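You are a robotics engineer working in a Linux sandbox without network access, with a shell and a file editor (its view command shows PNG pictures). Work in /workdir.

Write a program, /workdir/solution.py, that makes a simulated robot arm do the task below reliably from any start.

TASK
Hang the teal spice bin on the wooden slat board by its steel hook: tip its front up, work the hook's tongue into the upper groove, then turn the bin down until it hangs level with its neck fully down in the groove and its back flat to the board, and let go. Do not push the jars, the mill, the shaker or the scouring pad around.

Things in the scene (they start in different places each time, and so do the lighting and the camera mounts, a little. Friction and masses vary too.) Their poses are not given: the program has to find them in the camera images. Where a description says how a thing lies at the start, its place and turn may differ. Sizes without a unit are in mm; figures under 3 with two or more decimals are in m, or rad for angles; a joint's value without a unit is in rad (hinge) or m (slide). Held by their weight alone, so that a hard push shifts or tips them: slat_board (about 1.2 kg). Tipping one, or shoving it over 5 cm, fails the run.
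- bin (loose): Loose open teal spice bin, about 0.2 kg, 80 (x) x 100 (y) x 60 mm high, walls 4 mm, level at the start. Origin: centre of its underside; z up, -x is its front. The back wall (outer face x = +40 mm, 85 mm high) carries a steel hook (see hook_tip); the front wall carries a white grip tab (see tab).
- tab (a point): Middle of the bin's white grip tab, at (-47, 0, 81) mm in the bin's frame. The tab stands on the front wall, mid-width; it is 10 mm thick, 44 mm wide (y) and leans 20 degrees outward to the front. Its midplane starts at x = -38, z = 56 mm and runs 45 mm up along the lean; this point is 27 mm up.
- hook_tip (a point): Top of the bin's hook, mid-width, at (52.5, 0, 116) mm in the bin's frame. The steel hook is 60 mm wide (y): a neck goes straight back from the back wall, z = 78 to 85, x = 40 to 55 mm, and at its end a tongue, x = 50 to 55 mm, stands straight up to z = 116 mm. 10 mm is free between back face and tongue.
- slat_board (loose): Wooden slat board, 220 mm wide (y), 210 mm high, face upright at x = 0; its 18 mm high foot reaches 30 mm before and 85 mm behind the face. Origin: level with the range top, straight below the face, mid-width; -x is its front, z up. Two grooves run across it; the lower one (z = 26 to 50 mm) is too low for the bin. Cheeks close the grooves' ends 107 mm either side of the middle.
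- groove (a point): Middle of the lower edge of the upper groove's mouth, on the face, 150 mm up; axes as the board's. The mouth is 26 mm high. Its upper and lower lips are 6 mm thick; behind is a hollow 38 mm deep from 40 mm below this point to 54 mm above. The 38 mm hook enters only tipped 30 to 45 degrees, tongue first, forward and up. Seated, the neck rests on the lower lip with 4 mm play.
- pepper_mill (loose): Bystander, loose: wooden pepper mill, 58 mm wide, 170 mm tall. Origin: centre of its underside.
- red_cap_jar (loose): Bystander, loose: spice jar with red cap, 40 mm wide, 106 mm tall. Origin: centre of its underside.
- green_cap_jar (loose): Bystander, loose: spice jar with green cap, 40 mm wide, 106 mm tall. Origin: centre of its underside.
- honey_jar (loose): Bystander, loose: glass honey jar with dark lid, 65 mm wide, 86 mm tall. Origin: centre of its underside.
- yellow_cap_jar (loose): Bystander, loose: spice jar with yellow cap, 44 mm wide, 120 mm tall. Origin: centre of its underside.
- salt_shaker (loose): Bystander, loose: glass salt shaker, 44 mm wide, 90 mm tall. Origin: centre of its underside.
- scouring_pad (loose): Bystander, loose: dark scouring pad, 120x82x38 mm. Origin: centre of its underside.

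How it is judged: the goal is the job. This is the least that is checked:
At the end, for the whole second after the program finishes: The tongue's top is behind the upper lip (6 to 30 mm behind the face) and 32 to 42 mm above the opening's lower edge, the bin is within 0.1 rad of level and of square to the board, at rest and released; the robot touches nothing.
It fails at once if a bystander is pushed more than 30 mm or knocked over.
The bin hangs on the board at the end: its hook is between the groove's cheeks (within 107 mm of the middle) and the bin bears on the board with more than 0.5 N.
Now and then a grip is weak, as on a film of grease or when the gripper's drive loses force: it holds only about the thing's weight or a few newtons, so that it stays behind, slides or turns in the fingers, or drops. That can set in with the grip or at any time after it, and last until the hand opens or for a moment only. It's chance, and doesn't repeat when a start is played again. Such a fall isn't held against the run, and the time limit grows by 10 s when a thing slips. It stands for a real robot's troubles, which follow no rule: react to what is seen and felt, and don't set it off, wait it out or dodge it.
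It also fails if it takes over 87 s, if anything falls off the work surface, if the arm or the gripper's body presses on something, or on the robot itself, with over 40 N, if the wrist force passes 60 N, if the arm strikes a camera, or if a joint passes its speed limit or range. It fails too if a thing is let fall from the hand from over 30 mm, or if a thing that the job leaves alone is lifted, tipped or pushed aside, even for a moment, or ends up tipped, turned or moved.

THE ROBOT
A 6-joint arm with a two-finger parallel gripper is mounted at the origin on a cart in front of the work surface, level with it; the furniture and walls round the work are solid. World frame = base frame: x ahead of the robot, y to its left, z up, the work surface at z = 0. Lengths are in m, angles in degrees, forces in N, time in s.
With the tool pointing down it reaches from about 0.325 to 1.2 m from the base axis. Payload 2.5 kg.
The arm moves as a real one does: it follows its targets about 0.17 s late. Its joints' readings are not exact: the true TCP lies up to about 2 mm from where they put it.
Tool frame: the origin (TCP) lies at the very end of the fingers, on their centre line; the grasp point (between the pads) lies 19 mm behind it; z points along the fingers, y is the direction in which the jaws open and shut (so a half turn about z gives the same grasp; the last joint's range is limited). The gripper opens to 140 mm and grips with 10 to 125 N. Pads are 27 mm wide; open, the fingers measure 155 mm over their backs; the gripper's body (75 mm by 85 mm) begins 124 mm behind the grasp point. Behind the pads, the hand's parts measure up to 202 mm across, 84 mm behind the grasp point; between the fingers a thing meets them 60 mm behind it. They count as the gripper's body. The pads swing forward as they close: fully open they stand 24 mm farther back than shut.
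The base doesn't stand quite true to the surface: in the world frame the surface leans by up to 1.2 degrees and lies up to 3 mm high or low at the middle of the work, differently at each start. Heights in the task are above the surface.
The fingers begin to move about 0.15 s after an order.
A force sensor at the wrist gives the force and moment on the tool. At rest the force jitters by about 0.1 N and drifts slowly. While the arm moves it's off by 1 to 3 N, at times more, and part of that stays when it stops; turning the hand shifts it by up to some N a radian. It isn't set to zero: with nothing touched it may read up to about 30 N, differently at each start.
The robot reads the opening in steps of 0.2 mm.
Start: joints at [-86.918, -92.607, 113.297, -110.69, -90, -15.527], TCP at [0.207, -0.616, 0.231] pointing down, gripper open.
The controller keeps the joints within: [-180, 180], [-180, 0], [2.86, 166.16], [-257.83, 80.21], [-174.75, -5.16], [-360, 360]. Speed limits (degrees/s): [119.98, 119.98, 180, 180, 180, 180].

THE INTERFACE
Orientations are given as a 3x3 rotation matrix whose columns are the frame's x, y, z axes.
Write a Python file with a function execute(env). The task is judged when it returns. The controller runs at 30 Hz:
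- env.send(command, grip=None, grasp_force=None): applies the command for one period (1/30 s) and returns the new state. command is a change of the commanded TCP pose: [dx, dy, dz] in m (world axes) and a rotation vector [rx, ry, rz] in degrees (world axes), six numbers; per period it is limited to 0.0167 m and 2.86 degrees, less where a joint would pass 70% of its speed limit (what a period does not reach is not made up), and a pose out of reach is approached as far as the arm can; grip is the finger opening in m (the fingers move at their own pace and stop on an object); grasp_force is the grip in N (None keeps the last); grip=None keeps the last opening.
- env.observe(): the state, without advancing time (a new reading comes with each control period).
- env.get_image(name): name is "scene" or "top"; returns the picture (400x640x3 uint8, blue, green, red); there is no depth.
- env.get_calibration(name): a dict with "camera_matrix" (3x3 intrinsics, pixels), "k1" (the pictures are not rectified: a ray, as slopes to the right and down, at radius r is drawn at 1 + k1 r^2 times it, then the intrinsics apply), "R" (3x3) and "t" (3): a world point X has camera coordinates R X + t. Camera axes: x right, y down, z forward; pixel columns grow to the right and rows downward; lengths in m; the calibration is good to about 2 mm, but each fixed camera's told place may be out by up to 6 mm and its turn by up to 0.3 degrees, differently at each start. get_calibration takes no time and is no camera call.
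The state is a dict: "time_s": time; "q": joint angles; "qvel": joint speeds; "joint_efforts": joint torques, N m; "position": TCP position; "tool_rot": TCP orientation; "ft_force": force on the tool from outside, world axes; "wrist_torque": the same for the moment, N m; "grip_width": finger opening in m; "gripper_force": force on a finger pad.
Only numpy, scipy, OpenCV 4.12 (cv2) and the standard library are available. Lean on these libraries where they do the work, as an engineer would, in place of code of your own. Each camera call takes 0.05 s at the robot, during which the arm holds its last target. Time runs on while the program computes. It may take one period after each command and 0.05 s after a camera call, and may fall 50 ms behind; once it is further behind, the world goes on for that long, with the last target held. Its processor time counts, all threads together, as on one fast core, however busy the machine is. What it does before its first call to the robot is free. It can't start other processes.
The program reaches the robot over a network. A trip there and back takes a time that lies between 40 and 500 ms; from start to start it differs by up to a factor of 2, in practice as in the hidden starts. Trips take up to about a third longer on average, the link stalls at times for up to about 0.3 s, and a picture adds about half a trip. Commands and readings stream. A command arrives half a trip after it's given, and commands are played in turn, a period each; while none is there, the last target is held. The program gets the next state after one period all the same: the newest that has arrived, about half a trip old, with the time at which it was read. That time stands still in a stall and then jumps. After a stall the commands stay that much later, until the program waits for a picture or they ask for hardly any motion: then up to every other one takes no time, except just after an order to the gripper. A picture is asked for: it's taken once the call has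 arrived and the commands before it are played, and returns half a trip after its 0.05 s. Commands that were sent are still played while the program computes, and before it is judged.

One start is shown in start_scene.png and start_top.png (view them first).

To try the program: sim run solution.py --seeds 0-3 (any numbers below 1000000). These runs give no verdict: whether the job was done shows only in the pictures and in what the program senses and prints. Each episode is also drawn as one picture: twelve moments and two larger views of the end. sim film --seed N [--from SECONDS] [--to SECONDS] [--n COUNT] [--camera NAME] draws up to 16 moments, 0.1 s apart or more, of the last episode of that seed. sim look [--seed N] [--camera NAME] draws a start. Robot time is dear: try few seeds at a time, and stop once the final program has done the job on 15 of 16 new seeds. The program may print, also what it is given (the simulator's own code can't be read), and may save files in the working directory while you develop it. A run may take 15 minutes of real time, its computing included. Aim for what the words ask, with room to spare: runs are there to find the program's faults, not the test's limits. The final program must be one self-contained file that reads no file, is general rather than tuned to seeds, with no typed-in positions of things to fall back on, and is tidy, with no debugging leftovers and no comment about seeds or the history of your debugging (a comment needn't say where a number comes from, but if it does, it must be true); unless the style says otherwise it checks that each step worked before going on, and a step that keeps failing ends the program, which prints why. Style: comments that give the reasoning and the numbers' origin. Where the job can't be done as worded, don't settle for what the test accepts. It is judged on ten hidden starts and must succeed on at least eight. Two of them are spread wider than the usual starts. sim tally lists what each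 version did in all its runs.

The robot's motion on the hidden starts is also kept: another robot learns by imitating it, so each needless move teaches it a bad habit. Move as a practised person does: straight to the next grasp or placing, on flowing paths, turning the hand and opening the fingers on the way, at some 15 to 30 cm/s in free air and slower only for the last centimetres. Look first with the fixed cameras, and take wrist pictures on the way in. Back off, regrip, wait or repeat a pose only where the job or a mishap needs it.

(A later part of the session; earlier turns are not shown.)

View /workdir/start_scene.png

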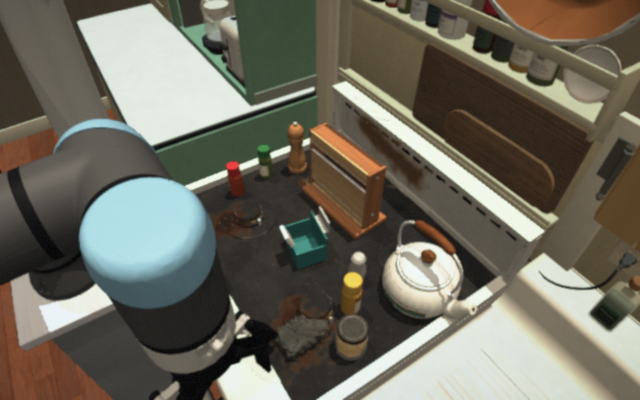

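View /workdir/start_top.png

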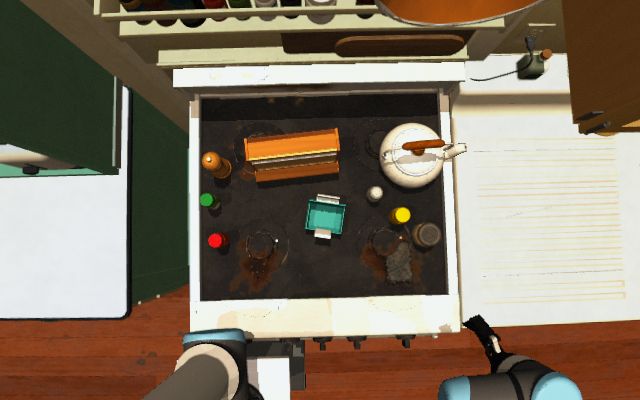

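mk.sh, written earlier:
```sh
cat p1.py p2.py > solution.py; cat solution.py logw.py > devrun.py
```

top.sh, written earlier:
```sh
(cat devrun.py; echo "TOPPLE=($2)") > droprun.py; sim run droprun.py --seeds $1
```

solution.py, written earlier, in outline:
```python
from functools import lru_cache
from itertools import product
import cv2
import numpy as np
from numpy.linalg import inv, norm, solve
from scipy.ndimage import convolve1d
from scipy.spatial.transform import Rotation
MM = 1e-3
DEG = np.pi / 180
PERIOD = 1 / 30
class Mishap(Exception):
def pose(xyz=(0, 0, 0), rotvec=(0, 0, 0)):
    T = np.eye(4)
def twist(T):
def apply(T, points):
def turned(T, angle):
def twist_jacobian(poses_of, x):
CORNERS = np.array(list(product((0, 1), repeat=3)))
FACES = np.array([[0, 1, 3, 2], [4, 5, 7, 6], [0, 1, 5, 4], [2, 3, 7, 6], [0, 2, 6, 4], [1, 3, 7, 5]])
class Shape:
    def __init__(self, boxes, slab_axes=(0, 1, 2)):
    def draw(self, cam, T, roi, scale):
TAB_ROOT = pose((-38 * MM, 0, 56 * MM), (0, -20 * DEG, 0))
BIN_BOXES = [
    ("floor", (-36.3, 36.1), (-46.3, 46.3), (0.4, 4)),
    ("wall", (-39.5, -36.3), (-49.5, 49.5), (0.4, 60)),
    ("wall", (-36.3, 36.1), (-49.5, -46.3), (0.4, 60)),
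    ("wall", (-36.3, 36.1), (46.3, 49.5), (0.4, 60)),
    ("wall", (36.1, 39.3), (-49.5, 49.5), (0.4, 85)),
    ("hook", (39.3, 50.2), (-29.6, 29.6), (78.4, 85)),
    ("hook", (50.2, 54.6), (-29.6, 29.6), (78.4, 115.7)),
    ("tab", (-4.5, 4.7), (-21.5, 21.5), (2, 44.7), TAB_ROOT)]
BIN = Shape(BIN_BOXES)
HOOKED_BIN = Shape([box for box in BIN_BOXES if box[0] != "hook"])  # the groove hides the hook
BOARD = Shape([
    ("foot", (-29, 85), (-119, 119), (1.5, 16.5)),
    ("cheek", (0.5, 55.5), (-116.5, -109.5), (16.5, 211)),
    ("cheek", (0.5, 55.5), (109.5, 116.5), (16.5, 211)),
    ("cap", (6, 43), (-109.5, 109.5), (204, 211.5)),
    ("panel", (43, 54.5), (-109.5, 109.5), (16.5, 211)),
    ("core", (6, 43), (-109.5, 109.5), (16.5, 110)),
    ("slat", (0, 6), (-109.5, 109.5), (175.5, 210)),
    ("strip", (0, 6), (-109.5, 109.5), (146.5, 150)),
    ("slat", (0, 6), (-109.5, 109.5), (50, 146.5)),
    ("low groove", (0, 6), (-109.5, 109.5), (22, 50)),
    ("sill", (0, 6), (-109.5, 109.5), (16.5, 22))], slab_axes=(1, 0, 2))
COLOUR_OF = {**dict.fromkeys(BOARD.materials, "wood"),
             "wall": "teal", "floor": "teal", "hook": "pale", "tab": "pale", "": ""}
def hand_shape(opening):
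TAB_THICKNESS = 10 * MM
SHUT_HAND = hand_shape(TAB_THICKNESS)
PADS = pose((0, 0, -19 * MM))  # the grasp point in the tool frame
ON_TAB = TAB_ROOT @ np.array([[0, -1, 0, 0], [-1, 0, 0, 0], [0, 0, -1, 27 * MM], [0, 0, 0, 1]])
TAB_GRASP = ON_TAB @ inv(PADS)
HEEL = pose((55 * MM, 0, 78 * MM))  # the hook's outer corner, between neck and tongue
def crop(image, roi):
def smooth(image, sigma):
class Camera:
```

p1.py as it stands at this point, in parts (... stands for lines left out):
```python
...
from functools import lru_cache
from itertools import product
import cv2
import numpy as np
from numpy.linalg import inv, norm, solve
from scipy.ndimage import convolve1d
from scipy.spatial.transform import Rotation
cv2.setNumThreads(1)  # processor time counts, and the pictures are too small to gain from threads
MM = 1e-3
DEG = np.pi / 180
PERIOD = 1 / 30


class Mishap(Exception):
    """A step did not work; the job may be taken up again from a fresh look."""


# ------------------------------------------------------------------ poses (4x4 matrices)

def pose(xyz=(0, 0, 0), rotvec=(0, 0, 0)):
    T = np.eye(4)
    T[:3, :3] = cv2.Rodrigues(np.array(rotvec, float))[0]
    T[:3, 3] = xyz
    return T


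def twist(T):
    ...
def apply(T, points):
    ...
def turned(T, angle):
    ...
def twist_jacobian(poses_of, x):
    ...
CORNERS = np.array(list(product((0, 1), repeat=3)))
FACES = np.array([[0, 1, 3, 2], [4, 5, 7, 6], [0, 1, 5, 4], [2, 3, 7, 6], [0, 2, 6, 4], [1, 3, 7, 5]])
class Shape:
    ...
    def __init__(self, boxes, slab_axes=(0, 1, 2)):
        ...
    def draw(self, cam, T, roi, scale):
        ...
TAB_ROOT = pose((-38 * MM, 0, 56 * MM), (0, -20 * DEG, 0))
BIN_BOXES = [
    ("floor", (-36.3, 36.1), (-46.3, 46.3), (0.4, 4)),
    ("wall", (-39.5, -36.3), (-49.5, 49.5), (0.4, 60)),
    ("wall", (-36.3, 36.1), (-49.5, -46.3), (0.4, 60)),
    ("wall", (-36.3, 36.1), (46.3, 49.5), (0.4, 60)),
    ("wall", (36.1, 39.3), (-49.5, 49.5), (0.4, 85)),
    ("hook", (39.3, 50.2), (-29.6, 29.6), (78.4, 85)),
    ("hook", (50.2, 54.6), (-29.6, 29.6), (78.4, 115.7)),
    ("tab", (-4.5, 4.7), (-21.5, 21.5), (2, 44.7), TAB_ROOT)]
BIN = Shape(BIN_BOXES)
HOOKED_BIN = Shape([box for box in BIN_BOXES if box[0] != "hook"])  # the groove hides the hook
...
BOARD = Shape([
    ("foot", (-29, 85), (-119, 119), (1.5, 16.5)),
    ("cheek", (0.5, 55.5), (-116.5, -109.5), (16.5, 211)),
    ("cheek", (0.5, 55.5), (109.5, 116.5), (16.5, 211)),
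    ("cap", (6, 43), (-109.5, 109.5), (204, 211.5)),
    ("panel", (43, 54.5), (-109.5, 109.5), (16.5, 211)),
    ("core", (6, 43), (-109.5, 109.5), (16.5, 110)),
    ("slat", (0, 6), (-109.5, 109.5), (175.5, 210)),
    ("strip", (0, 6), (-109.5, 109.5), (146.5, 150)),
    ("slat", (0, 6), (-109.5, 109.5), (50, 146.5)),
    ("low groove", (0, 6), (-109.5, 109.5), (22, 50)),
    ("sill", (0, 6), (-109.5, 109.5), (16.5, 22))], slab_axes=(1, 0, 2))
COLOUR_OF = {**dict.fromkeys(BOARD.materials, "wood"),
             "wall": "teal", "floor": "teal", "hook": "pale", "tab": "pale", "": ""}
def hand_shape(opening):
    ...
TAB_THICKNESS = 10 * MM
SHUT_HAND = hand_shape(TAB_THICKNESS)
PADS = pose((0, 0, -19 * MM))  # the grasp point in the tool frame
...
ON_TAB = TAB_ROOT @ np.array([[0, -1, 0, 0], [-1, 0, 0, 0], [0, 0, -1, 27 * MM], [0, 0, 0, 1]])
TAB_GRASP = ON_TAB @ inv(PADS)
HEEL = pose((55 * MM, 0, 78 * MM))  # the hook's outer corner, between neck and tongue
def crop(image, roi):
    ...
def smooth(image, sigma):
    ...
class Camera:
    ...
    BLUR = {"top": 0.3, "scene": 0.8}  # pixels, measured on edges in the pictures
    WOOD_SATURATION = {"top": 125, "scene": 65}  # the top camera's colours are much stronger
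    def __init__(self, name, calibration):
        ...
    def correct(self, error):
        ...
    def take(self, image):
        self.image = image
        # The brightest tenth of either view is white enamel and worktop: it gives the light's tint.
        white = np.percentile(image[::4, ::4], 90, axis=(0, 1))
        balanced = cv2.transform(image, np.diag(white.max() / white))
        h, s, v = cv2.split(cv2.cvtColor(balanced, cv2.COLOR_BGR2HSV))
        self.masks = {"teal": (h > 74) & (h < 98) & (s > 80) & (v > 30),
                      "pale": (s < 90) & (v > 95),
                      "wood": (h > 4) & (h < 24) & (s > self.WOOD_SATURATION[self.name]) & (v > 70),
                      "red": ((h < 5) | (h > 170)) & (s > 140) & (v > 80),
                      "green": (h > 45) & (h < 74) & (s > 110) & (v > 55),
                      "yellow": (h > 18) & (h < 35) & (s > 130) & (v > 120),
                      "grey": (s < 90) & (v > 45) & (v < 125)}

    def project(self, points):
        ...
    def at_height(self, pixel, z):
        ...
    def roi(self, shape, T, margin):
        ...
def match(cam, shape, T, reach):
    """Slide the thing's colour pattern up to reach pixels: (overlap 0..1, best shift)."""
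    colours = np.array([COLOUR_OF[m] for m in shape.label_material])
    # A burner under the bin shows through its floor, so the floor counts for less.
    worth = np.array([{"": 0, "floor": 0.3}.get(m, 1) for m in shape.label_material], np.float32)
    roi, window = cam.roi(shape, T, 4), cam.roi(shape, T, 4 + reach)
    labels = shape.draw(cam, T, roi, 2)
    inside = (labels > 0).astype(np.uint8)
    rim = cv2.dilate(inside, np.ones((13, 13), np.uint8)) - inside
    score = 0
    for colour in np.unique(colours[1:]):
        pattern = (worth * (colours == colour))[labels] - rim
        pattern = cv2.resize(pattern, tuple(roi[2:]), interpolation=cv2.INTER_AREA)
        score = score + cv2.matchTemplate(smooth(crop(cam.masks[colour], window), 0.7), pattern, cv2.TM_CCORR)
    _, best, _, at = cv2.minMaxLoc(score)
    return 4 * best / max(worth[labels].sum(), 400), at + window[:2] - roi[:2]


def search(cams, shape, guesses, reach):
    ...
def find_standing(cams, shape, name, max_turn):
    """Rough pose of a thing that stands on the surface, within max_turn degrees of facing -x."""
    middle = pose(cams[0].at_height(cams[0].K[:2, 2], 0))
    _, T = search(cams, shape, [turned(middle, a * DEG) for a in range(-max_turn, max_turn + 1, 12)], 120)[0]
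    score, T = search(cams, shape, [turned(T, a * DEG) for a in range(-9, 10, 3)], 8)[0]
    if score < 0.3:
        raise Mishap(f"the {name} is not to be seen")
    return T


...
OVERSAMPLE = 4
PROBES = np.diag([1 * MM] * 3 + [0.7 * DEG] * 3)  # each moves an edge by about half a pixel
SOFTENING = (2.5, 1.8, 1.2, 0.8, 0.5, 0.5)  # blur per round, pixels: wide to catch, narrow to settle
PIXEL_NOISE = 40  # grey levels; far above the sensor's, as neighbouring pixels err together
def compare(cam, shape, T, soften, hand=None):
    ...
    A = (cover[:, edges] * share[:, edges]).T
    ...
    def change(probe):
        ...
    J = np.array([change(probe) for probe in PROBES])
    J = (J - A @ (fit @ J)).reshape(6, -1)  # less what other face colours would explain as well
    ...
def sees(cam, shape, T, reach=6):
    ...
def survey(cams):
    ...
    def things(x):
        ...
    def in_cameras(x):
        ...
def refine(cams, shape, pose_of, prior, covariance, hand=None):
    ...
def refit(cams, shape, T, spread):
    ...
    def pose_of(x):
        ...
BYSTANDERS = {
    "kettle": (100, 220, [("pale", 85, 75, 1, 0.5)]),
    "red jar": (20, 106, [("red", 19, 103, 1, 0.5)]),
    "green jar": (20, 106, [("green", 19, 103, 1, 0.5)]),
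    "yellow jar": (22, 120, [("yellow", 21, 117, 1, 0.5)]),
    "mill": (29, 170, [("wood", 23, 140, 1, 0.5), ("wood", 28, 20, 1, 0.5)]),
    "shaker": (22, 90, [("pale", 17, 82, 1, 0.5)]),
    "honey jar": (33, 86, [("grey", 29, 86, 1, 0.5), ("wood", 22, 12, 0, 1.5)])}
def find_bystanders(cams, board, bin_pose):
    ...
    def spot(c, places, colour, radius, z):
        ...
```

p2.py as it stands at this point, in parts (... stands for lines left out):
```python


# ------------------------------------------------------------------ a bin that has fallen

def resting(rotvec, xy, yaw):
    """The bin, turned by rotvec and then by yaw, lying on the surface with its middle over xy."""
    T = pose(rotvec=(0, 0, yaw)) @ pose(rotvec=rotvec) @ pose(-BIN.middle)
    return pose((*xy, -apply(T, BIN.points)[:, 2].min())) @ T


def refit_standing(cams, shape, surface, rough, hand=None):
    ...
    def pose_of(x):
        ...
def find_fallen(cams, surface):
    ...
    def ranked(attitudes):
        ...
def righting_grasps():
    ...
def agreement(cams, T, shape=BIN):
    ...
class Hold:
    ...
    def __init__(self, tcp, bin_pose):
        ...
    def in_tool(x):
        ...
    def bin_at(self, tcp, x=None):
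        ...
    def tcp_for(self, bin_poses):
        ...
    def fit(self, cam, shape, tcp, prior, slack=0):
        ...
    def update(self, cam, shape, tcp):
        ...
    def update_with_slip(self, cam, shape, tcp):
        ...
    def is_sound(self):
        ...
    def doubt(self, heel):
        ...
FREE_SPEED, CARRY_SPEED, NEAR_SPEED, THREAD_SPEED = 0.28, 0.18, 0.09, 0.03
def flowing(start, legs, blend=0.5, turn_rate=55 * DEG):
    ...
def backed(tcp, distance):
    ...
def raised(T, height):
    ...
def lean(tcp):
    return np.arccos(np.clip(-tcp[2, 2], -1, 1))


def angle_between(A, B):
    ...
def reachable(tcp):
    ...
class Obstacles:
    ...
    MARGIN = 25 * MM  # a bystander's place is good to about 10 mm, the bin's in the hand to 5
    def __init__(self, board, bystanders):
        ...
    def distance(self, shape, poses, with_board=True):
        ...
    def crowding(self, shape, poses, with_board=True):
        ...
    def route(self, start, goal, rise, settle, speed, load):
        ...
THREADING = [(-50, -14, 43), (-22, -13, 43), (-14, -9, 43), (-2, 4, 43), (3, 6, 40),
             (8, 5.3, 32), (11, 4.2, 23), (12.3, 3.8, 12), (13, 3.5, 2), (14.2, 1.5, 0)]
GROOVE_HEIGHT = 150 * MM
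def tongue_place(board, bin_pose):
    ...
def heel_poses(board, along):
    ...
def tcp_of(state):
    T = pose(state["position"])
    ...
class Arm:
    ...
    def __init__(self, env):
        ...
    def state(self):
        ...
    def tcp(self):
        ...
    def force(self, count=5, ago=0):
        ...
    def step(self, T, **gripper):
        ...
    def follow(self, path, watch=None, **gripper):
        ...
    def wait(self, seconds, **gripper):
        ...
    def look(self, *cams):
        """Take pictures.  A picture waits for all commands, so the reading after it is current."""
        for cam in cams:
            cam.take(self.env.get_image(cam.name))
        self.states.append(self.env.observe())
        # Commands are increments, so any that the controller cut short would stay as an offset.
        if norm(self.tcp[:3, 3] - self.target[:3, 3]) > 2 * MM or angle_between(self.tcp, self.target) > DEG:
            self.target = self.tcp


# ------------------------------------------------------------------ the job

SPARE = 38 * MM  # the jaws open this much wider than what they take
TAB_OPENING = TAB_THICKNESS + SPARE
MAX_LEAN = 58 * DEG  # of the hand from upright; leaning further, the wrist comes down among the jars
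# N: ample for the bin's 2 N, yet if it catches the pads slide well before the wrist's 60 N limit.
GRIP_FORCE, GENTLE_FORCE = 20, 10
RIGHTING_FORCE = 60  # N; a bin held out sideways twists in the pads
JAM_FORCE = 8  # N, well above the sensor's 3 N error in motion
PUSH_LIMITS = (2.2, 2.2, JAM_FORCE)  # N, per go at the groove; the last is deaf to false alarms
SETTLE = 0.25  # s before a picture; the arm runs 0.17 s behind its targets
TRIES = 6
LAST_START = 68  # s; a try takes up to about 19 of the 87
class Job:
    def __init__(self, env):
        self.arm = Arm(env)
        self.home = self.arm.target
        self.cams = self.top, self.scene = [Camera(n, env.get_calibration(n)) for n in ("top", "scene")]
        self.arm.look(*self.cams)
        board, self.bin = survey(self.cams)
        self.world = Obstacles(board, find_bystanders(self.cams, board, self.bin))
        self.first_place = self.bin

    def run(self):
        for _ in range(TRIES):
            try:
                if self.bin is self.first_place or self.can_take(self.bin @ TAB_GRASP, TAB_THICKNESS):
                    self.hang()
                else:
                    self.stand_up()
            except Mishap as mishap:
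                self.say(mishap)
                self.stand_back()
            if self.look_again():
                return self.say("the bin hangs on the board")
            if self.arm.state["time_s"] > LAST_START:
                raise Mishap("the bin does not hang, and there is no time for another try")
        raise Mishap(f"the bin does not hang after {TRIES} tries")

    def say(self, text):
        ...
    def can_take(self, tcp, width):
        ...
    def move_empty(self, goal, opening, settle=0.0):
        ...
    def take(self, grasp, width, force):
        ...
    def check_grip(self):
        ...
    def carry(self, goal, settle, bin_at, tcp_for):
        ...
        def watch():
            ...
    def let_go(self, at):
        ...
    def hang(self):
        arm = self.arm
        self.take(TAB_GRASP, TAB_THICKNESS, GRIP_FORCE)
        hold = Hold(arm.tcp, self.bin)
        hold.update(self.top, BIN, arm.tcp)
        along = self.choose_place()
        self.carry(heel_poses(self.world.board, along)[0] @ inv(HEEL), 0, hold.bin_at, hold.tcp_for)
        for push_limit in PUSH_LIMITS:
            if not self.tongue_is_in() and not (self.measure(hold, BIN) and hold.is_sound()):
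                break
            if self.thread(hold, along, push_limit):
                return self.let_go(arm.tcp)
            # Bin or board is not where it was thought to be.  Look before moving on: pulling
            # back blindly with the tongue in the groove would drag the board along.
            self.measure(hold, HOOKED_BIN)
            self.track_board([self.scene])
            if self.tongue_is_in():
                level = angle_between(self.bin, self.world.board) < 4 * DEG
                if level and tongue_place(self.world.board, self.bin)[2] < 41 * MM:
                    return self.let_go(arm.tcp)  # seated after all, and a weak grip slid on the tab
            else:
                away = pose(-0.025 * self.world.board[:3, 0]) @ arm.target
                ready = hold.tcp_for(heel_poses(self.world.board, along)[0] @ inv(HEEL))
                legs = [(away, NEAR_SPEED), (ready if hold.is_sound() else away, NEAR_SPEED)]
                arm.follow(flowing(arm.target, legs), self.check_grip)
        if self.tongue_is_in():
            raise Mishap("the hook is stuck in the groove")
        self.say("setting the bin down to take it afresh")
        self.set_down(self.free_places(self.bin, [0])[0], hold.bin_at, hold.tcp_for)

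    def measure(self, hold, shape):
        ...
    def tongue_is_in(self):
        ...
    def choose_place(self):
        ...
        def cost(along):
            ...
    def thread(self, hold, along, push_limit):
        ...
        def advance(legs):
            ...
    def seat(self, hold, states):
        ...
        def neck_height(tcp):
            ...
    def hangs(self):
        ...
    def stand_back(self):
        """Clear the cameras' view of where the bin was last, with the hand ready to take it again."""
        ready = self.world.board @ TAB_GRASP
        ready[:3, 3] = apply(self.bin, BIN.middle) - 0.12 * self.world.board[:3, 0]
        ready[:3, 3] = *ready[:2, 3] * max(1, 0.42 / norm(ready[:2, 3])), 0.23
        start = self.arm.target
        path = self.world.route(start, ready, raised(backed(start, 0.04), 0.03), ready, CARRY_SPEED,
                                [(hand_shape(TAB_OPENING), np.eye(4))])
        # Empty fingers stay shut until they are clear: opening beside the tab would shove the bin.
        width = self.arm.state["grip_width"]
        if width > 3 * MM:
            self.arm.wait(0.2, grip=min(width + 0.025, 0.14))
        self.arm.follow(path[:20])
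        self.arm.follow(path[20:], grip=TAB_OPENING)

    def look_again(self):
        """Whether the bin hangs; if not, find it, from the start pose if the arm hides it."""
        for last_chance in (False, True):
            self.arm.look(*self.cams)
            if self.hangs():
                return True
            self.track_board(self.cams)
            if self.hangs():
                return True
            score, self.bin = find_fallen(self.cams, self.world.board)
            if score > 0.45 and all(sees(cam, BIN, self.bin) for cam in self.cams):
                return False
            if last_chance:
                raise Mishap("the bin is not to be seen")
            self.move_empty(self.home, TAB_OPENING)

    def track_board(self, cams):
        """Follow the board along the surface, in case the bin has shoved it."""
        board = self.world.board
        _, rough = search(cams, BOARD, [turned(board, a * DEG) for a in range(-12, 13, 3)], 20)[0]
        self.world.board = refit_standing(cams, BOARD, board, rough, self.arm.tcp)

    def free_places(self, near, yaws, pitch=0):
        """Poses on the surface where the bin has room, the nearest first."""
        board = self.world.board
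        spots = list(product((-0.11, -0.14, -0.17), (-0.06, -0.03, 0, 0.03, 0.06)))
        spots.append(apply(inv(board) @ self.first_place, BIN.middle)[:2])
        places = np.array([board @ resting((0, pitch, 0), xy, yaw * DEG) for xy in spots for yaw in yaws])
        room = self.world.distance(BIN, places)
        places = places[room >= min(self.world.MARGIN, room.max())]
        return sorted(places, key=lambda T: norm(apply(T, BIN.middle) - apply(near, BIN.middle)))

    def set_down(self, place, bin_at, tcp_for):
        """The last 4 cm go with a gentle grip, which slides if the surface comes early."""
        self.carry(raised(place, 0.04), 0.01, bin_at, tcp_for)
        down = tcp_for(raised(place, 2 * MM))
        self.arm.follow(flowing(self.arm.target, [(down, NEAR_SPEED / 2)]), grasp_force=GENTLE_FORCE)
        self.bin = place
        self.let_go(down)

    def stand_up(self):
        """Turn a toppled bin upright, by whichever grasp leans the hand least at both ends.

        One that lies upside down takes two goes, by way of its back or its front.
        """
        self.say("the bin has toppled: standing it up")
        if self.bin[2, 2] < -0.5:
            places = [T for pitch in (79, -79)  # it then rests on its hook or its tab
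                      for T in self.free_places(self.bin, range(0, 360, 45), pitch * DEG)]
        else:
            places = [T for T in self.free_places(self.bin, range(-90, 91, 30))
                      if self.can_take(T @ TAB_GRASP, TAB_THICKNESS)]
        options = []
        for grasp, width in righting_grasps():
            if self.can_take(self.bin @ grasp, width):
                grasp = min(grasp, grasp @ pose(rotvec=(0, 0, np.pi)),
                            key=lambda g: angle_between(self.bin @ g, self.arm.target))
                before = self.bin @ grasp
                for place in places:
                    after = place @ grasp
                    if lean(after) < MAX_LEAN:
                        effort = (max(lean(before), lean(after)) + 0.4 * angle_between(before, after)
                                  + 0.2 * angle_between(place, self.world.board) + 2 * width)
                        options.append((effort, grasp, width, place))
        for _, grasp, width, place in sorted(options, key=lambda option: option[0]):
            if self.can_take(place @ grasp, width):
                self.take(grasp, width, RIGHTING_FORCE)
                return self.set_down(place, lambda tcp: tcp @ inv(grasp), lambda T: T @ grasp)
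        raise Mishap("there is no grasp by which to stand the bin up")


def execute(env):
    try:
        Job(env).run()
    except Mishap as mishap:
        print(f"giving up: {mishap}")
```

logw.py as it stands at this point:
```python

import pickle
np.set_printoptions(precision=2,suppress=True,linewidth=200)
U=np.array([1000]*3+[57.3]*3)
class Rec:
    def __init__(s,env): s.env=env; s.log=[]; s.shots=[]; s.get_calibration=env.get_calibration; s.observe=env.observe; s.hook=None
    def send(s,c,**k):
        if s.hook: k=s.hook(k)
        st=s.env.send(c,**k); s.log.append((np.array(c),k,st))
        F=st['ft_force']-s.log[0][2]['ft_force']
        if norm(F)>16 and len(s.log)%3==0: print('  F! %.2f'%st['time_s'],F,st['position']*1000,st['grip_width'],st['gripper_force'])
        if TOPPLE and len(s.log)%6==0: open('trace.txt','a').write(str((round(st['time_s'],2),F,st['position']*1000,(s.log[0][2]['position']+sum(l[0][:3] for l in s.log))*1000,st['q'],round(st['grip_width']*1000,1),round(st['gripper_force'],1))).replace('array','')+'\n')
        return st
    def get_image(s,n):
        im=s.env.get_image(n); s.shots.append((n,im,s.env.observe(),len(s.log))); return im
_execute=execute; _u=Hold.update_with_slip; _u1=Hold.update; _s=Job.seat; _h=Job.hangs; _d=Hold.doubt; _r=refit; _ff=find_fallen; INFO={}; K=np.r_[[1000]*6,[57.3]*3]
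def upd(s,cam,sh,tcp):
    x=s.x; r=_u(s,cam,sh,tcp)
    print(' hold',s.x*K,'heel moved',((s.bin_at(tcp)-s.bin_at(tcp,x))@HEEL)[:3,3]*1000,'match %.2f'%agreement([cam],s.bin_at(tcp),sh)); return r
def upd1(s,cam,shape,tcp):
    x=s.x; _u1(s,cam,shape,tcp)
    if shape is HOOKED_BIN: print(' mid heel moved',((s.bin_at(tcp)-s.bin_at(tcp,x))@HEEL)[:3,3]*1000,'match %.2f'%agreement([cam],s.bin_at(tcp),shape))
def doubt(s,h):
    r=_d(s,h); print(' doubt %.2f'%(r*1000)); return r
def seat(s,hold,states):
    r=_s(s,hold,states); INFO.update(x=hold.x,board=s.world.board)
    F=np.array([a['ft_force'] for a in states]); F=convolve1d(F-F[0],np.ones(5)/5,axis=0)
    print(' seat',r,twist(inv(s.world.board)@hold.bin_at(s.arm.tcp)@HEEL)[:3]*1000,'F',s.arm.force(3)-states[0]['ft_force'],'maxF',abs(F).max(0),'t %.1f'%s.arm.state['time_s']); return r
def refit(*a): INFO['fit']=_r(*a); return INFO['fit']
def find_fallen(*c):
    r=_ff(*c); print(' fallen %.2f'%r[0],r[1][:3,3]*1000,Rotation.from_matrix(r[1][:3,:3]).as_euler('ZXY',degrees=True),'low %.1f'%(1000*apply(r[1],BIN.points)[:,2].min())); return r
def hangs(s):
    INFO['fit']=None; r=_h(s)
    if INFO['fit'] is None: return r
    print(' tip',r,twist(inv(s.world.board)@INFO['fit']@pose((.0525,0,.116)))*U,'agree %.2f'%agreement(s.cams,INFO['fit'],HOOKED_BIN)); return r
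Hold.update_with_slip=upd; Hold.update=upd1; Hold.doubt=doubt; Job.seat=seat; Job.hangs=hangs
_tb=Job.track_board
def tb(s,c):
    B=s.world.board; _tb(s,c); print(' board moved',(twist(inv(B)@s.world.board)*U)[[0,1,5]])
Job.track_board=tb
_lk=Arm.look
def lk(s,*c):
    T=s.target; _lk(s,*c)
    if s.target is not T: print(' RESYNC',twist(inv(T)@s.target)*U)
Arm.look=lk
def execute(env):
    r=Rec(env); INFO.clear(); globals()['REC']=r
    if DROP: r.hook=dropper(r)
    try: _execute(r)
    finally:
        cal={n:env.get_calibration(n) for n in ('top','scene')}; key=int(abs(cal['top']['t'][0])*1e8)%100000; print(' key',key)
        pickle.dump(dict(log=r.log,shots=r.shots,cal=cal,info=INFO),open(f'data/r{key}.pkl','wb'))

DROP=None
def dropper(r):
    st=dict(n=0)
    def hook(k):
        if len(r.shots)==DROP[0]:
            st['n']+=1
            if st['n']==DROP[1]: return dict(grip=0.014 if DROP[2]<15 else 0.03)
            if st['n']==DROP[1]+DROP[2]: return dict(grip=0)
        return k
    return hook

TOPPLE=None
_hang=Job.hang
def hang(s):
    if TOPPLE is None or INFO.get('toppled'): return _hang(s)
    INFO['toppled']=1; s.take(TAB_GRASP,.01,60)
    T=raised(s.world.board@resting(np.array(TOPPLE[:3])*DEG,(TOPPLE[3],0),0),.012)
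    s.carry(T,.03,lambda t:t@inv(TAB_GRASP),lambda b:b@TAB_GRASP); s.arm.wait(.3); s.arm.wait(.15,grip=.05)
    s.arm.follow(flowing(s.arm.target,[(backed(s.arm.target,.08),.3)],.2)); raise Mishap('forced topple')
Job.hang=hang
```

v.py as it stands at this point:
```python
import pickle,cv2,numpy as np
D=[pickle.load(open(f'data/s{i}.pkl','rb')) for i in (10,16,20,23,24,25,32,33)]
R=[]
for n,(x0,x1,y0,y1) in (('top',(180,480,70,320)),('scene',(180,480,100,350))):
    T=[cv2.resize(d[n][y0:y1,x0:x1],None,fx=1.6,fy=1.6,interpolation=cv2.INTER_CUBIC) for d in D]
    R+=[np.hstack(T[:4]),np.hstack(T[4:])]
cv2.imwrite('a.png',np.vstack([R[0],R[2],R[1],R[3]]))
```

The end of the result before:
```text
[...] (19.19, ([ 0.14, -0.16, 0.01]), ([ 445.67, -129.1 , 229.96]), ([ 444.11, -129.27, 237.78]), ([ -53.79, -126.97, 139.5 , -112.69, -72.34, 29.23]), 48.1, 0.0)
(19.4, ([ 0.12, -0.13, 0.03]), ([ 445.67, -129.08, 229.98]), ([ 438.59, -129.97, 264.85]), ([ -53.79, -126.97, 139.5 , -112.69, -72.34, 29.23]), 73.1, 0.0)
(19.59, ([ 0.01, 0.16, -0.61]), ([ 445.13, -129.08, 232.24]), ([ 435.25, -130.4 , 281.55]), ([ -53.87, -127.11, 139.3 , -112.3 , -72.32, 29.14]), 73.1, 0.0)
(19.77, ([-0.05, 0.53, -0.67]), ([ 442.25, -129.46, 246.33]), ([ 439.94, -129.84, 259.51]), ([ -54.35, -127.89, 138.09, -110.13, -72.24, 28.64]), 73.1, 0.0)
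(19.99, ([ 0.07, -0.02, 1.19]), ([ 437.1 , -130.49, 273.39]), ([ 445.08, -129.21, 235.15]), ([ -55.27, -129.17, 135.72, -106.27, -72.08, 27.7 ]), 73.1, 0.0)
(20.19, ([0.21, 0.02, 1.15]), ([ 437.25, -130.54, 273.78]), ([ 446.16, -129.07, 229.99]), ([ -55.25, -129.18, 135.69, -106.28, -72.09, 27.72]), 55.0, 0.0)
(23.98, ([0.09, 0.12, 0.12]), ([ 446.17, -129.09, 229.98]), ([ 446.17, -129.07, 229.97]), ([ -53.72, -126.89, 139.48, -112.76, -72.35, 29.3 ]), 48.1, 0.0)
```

```bash
cd /workdir; cat > t8.py <<'E'
from solution import *
import pickle,glob
np.set_printoptions(precision=0,suppress=True,linewidth=200)
T=[]
for f in sorted(glob.glob('data/r*.pkl')):
    d=pickle.load(open(f,'rb')); cams=[Camera(n,d['cal'][n]) for n in ('top','scene')]; C=dict(zip(('top','scene'),cams))
    def use(i):
        n,im,s,_=d['shots'][i]; C[n].take(im); return C[n],tcp_of(s)
    if d['shots'][3][0]!='scene': continue
    use(0);use(1); B,b=survey(cams); out=[]
    for i in (2,3):
        c,G=use(i); L=BIN.draw(c,G@inv(TAB_GRASP),np.r_[0,0,640,400],1); m=(np.array(BIN.label_material)=='wall')[L]|((np.array(BIN.label_material)=='floor')[L])
        m=cv2.erode((m&(SHUT_HAND.draw(c,G,np.r_[0,0,640,400],1)==0)).astype(np.uint8),np.ones((5,5)))>0
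        white=np.percentile(c.image[::4,::4],90,axis=(0,1)); H=cv2.cvtColor(cv2.transform(c.image,np.diag(white.max()/white)),cv2.COLOR_BGR2HSV)
        out+=[white,np.percentile(H[m],(10,50,90),axis=0).T.ravel()]
    p=tuple(c.project(G[:3,3]-(0,0,.04))); o=c.image.copy(); o[c.masks['teal']]=(255,0,255); o[c.masks['pale']]=(0,255,255)
    T.append(cv2.resize(np.vstack([cv2.getRectSubPix(i,(110,90),p) for i in (c.image,o)]),None,fx=2.4,fy=2.4))
    print(f[6:11],*out)
T+=[T[0]*0]*(-len(T)%7)
cv2.imwrite('a.png',np.vstack([np.hstack(T[i:i+7]) for i in range(0,len(T),7)]))
E
python3 t8.py
```

View /workdir/a.png

```text
22071 [231. 233. 233.] [ 88.  89.  89. 176. 185. 191.  79. 103. 158.] [221. 223. 221.] [ 88.  88.  89. 115. 120. 125.  84. 103. 108.]
25347 [231. 230. 230.] [  8.  15.  86.  33.  77. 175.  25.  46. 117.] [224. 223. 218.] [ 86.  87.  88. 126. 132. 140.  52.  64.  88.]
33165 [236. 234. 231.] [ 11.  18.  84.  49. 102. 156.  39.  54. 200.] [218. 222. 218.] [ 83.  84.  85. 103. 110. 117.  57.  66.  79.]
35509 [214. 213. 212.] [ 84.  85.  86. 121. 137. 150.  52. 143. 177.] [223. 223. 221.] [ 85.  86.  87. 107. 115. 124.  62.  77. 100.]
38143 [219. 240. 243.] [ 87.  88.  89. 165. 171. 179.  65. 136. 151.] [200. 223. 230.] [ 91.  92.  93. 135. 138. 145.  58. 104. 106.]
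38338 [232. 235. 231.] [ 11.  84.  85.  64. 157. 165.  40. 102. 179.] [215. 224. 222.] [ 87.  88.  89. 127. 134. 140.  54.  64.  89.]
47655 [174. 219. 237.] [ 91.  93.  94. 169. 181. 190.  38.  89. 113.] [199. 227. 238.] [ 91.  91.  93. 115. 122. 127.  69.  91. 111.]
60712 [228. 234. 233.] [ 84.  85.  86. 135. 160. 182.  46.  99. 192.] [219. 227. 223.] [ 87.  88.  89. 124. 131. 141.  52.  67.  91.]
63388 [214. 236. 245.] [ 90.  91.  92. 104. 129. 160.  44. 193. 200.] [208. 227. 232.] [ 90.  91.  92. 127. 134. 140.  58.  60. 109.]
63709 [221. 241. 247.] [ 88.  89.  90. 171. 180. 188.  56.  86. 143.] [210. 229. 237.] [ 90.  91.  92. 122. 134. 139.  76.  82.  96.]
6543. [215. 227. 225.] [ 87.  87.  88. 141. 147. 180.  41. 168. 175.] [211. 226. 224.] [ 87.  89.  91. 107. 116. 125.  47.  50.  72.]
69182 [215. 238. 246.] [ 88.  89.  90. 141. 147. 161.  49. 172. 175.] [207. 227. 232.] [ 90.  91.  92. 100. 110. 124.  66.  71. 111.]
8023. [231. 235. 231.] [ 80.  80.  82. 120. 124. 158.  90. 204. 208.] [205. 223. 215.] [ 85.  87.  88.  98. 107. 117.  57.  76. 102.]
81914 [225. 234. 233.] [ 86.  87.  88. 132. 137. 150.  91. 186. 190.] [211. 225. 221.] [ 87.  89.  90.  50.  95. 121.  51.  64.  94.]
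85370 [207. 239. 246.] [ 89.  90.  91. 133. 138. 151.  80. 170. 175.] [206. 230. 240.] [ 10.  13.  17.  16. 101. 123.  51. 109. 136.]
86074 [200. 239. 245.] [ 89.  89.  91. 165. 169. 178.  67. 143. 154.] [201. 231. 241.] [ 90.  91.  91. 131. 134. 137.  80. 114. 116.]
```

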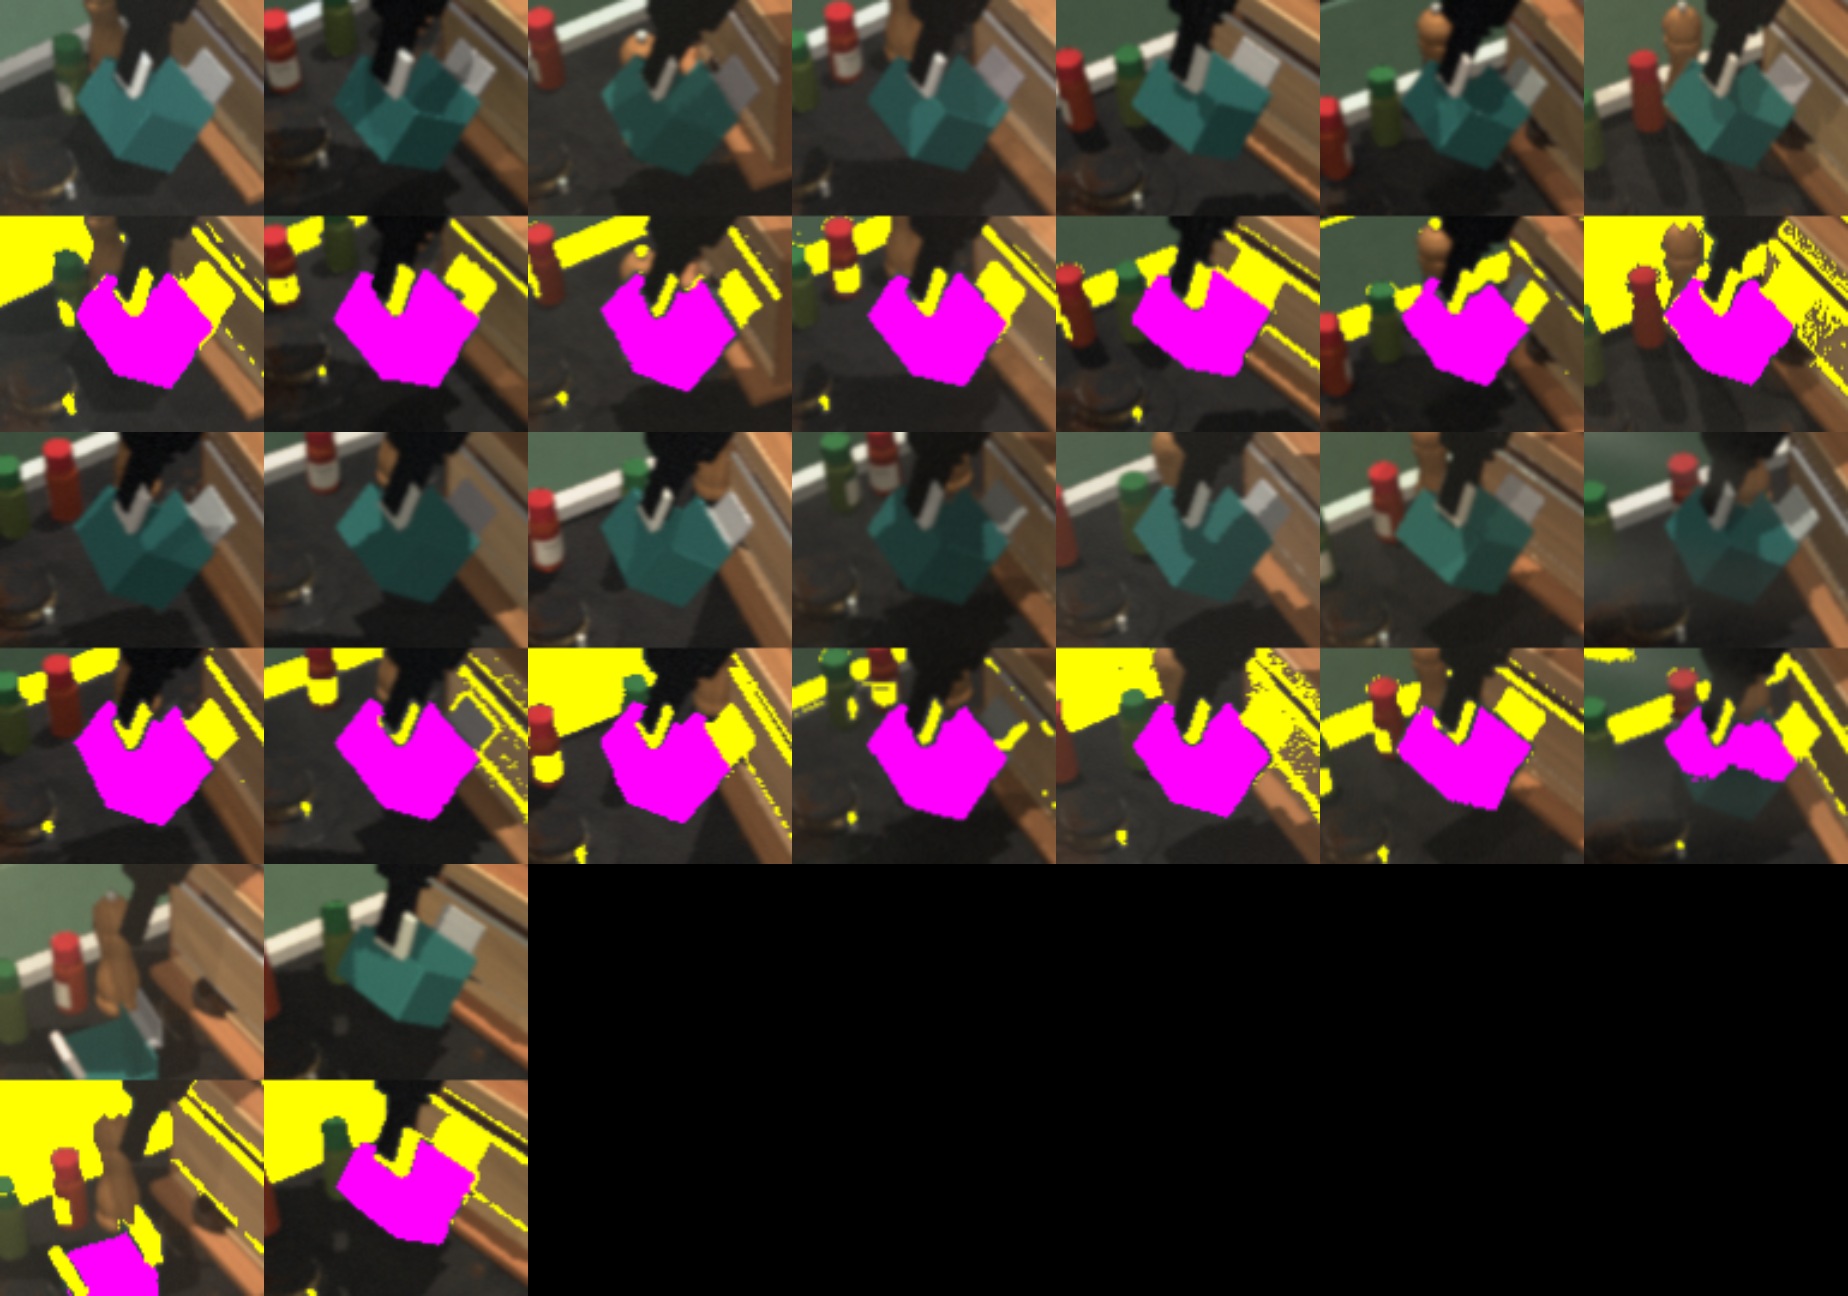

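```bash
cd /workdir; python3 - <<'E'
s=open('p1.py').read()
s=s.replace('''        self.masks = {"teal": (h > 74) & (h < 98) & (s > 80) & (v > 30),''','''        # A smudge on the lens washes colours out but leaves their hue, so saturation limits are low.
        self.masks = {"teal": (h > 74) & (h < 97) & (s > 35) & (v > 30),''')
s=s.replace("(h > 170)) & (s > 140)","(h > 170)) & (s > 100)").replace("(h < 74) & (s > 110)","(h < 74) & (s > 85)")
s=s.replace("[labels] - rim\n","[labels] - rim * np.float32(0.4 if colour == \"pale\" else 1)\n")
s=s.replace('''    """A step did not work; the job may be taken up again from a fresh look."""
''','''    """A step did not work; the job may be taken up again from a fresh look."""


class GiveUp(Exception):
    """The job cannot be finished."""
''').replace('raise Mishap(f"the {name} is not','raise GiveUp(f"the {name} is not')
open('p1.py','w').write(s)
s=open('p2.py').read()
s=s.replace('raise Mishap("the bin does not hang','raise GiveUp("the bin does not hang').replace('raise Mishap(f"the bin does not hang','raise GiveUp(f"the bin does not hang').replace('raise Mishap("the bin is not to be seen','raise GiveUp("the bin is not to be seen')
s=s.replace('''    except Mishap as mishap:
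        print(f"giving up: {mishap}")''','''    except GiveUp as reason:
        print(f"giving up: {reason}")''')
a=s.index("        # Commands are increments"); b=s.index("# ------------------------------------------------------------------ the job")
s=s[:a]+'''
    def resync(self):
        """Commands are increments, so any that the controller cut short stay as an offset.
        It shows once the arm rests in free air."""
        off = norm(self.tcp[:3, 3] - self.target[:3, 3]) > 1.5 * MM or angle_between(self.tcp, self.target) > DEG
        if off and abs(self.state["qvel"]).max() < 0.5:
            self.target = self.tcp


'''+s[b:]
s=s.replace("            self.arm.look(*self.cams)\n            if self.hangs():","            self.arm.look(*self.cams)\n            self.arm.resync()\n            if self.hangs():")
s=s.replace('''            if not self.tongue_is_in() and not (self.measure(hold, BIN) and hold.is_sound()):
                break
''','''            if not self.tongue_is_in():
                if not (self.measure(hold, BIN) and hold.is_sound()):
                    break
                arm.resync()
''')
s=s.replace("raised(place, 2 * MM)","raised(place, 5 * MM)").replace('"""The last 4 cm go with a gentle grip, which slides if the surface comes early."""','"""Down to within the 5 mm to which the grasp is known.  The last 4 cm go with a gentle\n        grip, which slides if the surface comes early."""')
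s=s.replace("def free_places(self, near, yaws, pitch=0):","def free_places(self, yaws, attitude=(0, 0, 0)):").replace("resting((0, pitch, 0), xy","resting(np.array(attitude) * DEG, xy").replace("apply(near, BIN.middle)","apply(self.bin, BIN.middle)").replace("self.free_places(self.bin, [0])","self.free_places([0])")
s=s.replace("(-0.11, -0.14, -0.17), (-0.06, -0.03, 0, 0.03, 0.06)","(-0.115, -0.16), (-0.07, 0, 0.07)")
a=s.index("    def stand_up"); b=s.index("def execute")
s=s[:a]+'''    def stand_up(self):
        """Turn a toppled bin upright.  If no one grasp does that, as when it is upside down or
        hemmed in, first lay it where one will."""
        self.say("the bin cannot be taken as it lies: turning it")
        grasps = list(righting_grasps())
        in_reach = [(min(grasp, grasp @ pose(rotvec=(0, 0, np.pi)),
                         key=lambda g: angle_between(self.bin @ g, self.arm.target)), width)
                    for grasp, width in grasps if self.can_take(self.bin @ grasp, width)]
        upright = [T for T in self.free_places(range(-90, 91, 30)) if self.can_take(T @ TAB_GRASP, TAB_THICKNESS)]

        def moves(places):
            """The (grasp, width, place) that can be done, those that lean and turn the hand least first."""
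            def effort(move):
                grasp, width, place = move
                before, after = self.bin @ grasp, place @ grasp
                return (max(lean(before), lean(after)) + 0.4 * angle_between(before, after)
                        + 0.3 * angle_between(place, self.world.board) + 2 * width)

            likely = [(g, w, T) for (g, w), T in product(in_reach, places) if lean(T @ g) < MAX_LEAN]
            return ((g, w, T) for g, w, T in sorted(likely, key=effort) if self.can_take(T @ g, w))

        move = next(moves(upright), None)
        if move is None:
            finishing = [(g, w) for g, w in grasps if any(self.can_take(T @ g, w) for T in upright)]
            lying = [T for attitude in LYING for T in self.free_places(range(0, 360, 45), attitude)]
            move = next((m for m in moves(lying) if any(self.can_take(m[2] @ g, w) for g, w in finishing)), None)
        if move is None:
            raise GiveUp("there is no grasp by which to stand the bin up")
        grasp, width, place = move
        self.take(grasp, width, RIGHTING_FORCE)
        self.set_down(place, lambda tcp: tcp @ inv(grasp), lambda T: T @ grasp)


'''+s[b:]
s=s.replace("def resting(",'''# Rotation vectors in degrees: on its back (propped by the hook), front (by the tab) and sides.
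LYING = [(0, 79, 0), (0, -79, 0), (90, 0, 0), (-90, 0, 0)]


def resting(''')
s=s.replace("return np.arccos(np.clip(-tcp[2, 2], -1, 1))","return np.arctan2(np.hypot(tcp[0, 2], tcp[1, 2]), -tcp[2, 2])")
open('p2.py','w').write(s)
s=open('logw.py').read()
s=s.replace("_lk=Arm.look","_lk=Arm.resync").replace("Arm.look=lk","Arm.resync=lk")
open('logw.py','w').write(s)
E
sh mk.sh; cat > t9.py <<'E'
from solution import *
import pickle
np.set_printoptions(precision=1,suppress=True,linewidth=200)
rng=np.random.default_rng(0); Y,X=np.mgrid[:400,:640]
def run(d,ims):
    cams=[Camera(n,d['c'+n]) for n in ('top','scene')]
    for c,i in zip(cams,ims): c.take(i)
    B,b=survey(cams); return cams,B,b,find_bystanders(cams,B,b)
for i in (0,1,2,3,4,5,6,7,9,10,16,20,23,24,25,32,33):
    d=pickle.load(open(f'data/s{i}.pkl','rb')); ims=[d['top'],d['scene']]; cams,B,b,O=run(d,ims); out=[]
    for c,T in ((0,B),(0,b),(1,B),(1,b)):
        p=cams[c].project(T[:3,3]+(0,0,.06))+rng.normal(0,10,2); a=np.exp(-((X-p[0])**2+(Y-p[1])**2)/2/35**2)[...,None]*.85
        J=list(ims); J[c]=(ims[c]*(1-a)+a*(.4*smooth(ims[c],2)+.6*smooth(ims[c],25))).astype(np.uint8)
        try:
            _,B2,b2,O2=run(d,J); out.append(np.array([norm(twist(inv(B)@B2)[:3])*1e3,norm(twist(inv(b)@b2)[:3])*1e3,angle_between(b,b2)/DEG,norm(O-O2,axis=1).max()*1e3]))
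        except GiveUp as e: out.append(e)
    print(i,B[:2,3]*1e3,b[:2,3]*1e3,*out)
E
OPENBLAS_NUM_THREADS=1 python3 t9.py; rm -f trace.txt; sh top.sh 14 -62,15,0,-.13
```

```text
0 [ 678.6 -191.2] [ 503.3 -184.6] [0.7 0.6 0.  0.6] [0.8 0.6 0.  4.5] [0.4 0.3 0.1 3.8] [0.4 0.7 0.1 6.1]
1 [ 709.4 -129.9] [ 539.1 -176.8] [0.7 0.6 0.2 0.6] [1.  0.9 0.2 4.8] [0.8 0.7 0.3 0.4] [ 0.5  0.5  0.2 11.2]
2 [ 674.  -125.2] [ 565.  -288.1] [1.5 1.2 0.5 4.9] [0.3 0.1 0.  4.3] [1.9 1.7 0.4 9.9] [1.5 1.2 0.3 4.7]
3 [ 679.8 -222.7] [555.2 -71.5] [0.6 0.6 0.  3.4] [0.2 0.5 0.1 4.4] [0.9 0.9 0.  6.1] [1.3 1.3 0.1 6.1]
4 [ 706.9 -135.7] [ 452.1 -143.9] [0.3 0.3 0.  0.3] [1.  0.8 0.  8.9] [0.6 0.8 0.1 9. ] [ 0.4  0.6  0.  11.6]
5 [ 684.7 -226.3] [ 460.1 -297.8] [0.4 0.3 0.1 4. ] [0.  0.1 0.  4. ] [0.3 0.2 0.1 4. ] [0.4 0.7 0.1 4.6]
6 [ 706.6 -211.4] [ 582.5 -265.5] [0.4 0.2 0.1 7.8] [0.5 0.3 0.1 7.9] [0.6 0.6 0.1 0.6] [0.9 1.  0.1 3.4]
7 [ 665.1 -222.3] [ 553.4 -113.9] [0.9 0.8 0.1 3.5] [0.2 0.  0.  0.2] [0.8 0.8 0.1 3.7] [0.5 0.7 0.1 0.4]
9 [ 686.3 -218.4] [ 591.8 -144.7] [0.4 0.3 0.1 0.2] [1.5 1.4 0.2 5.5] [0.1 0.3 0.1 6.1] [0.7 0.6 0.1 0.6]
10 [ 734.3 -102.9] [ 521.9 -293. ] [0.6 0.3 0.2 0.2] [0.1 0.3 0.1 3.8] [0.6 0.5 0.1 0.3] [0.4 0.5 0.  0.4]
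16 [ 717.7 -123. ] [ 435.  -168.9] [0.7 0.6 0.1 4.2] [0.2 0.1 0.1 0.2] [0.3 0.3 0.  4.3] [0.3 0.7 0.1 4.3]
20 [666.3 -99.1] [ 553.4 -302.8] [0.2 0.2 0.1 0.2] [0.4 0.3 0.1 3.7] [0.6 0.7 0.  4.7] [1.1 1.2 0.1 5.1]
23 [ 734.7 -135.5] [ 544.1 -111.9] [0.4 0.5 0.2 6. ] [0.3 0.5 0.1 4. ] [0.5 0.6 0.1 0.4] [0.6 0.6 0.1 0.6]
24 [ 654.7 -224.3] [461.  -80.7] [0.7 0.8 0.1 0.7] [1.  1.  0.1 1. ] [0.3 0.4 0.  0.4] [0.6 0.6 0.  3.5]
25 [ 658.7 -160.1] [ 500.9 -136.6] [0.2 0.2 0.1 0.4] [0.6 0.6 0.1 0.5] [ 0.5  0.8  0.1 12. ] [0.6 0.7 0.1 7.9]
32 [ 696.7 -178.4] [ 465.4 -139.6] [0.6 0.5 0.1 4. ] [0.3 0.1 0.1 3.9] [0.4 0.4 0.1 3.8] [0.5 0.5 0.1 4.5]
33 [ 678.1 -145.7] [ 505.3 -326.7] [0.2 0.2 0.1 3.9] [0.9 0.7 0.2 4.6] [0.3 0.4 0.1 0.4] [0.2 0.3 0.1 6. ]
seed 14: ran (54.27 s, 7.7 s of it while the program computed)
  peaks (forces smoothed over 0.04 s; joint_speed as a share of its limit): {'wrist_N': 14.84, 'joint_speed': 0.58}
  printed:
    8.8 s: forced topple
     board moved [ 0.03 -0.01  0.  ]
     fallen 0.86 [ 559.85 -176.94   49.89] [-83.41 -88.83 -85.4 ] low -0.4
    12.2 s: the bin cannot be taken as it lies: turning it
     board moved [ 0.01 -0.01 -0.  ]
     fallen 0.87 [ 560.1  -210.08   49.71] [-70.94 -88.69 -78.56] low -0.7
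    22.2 s: the bin cannot be taken as it lies: turning it
     board moved [ 0.02  0.01 -0.01]
     fallen 0.43 [ 549.58 -143.95   -0.64] [ 9.16 -0.47 -0.29] low -0.8
     board moved [-0.02  0.    0.  ]
     fallen 0.88 [ 549.49 -144.01   -0.64] [ 9.12 -0.47 -0.29] low -0.8
     hold [-1.61 -0.48 -0.45 -0.01 -0.03  0.49  0.16  0.04 -0.07] heel moved [-0.29  0.01 -0.42] match 0.82
     doubt 0.81
     seat True [ 14.03   0.1  149.69] F [-4.21  0.02  4.29] maxF [0.74 0.57 0.94] t 50.4
     tip True [  9.17   0.4  187.89   0.61  -1.87   0.17] agree 0.75
    52.7 s: the bin hangs on the board
     key 66784
seed 14 drawn, picture: /workdir/pics/film_51_14.png
1 run
```

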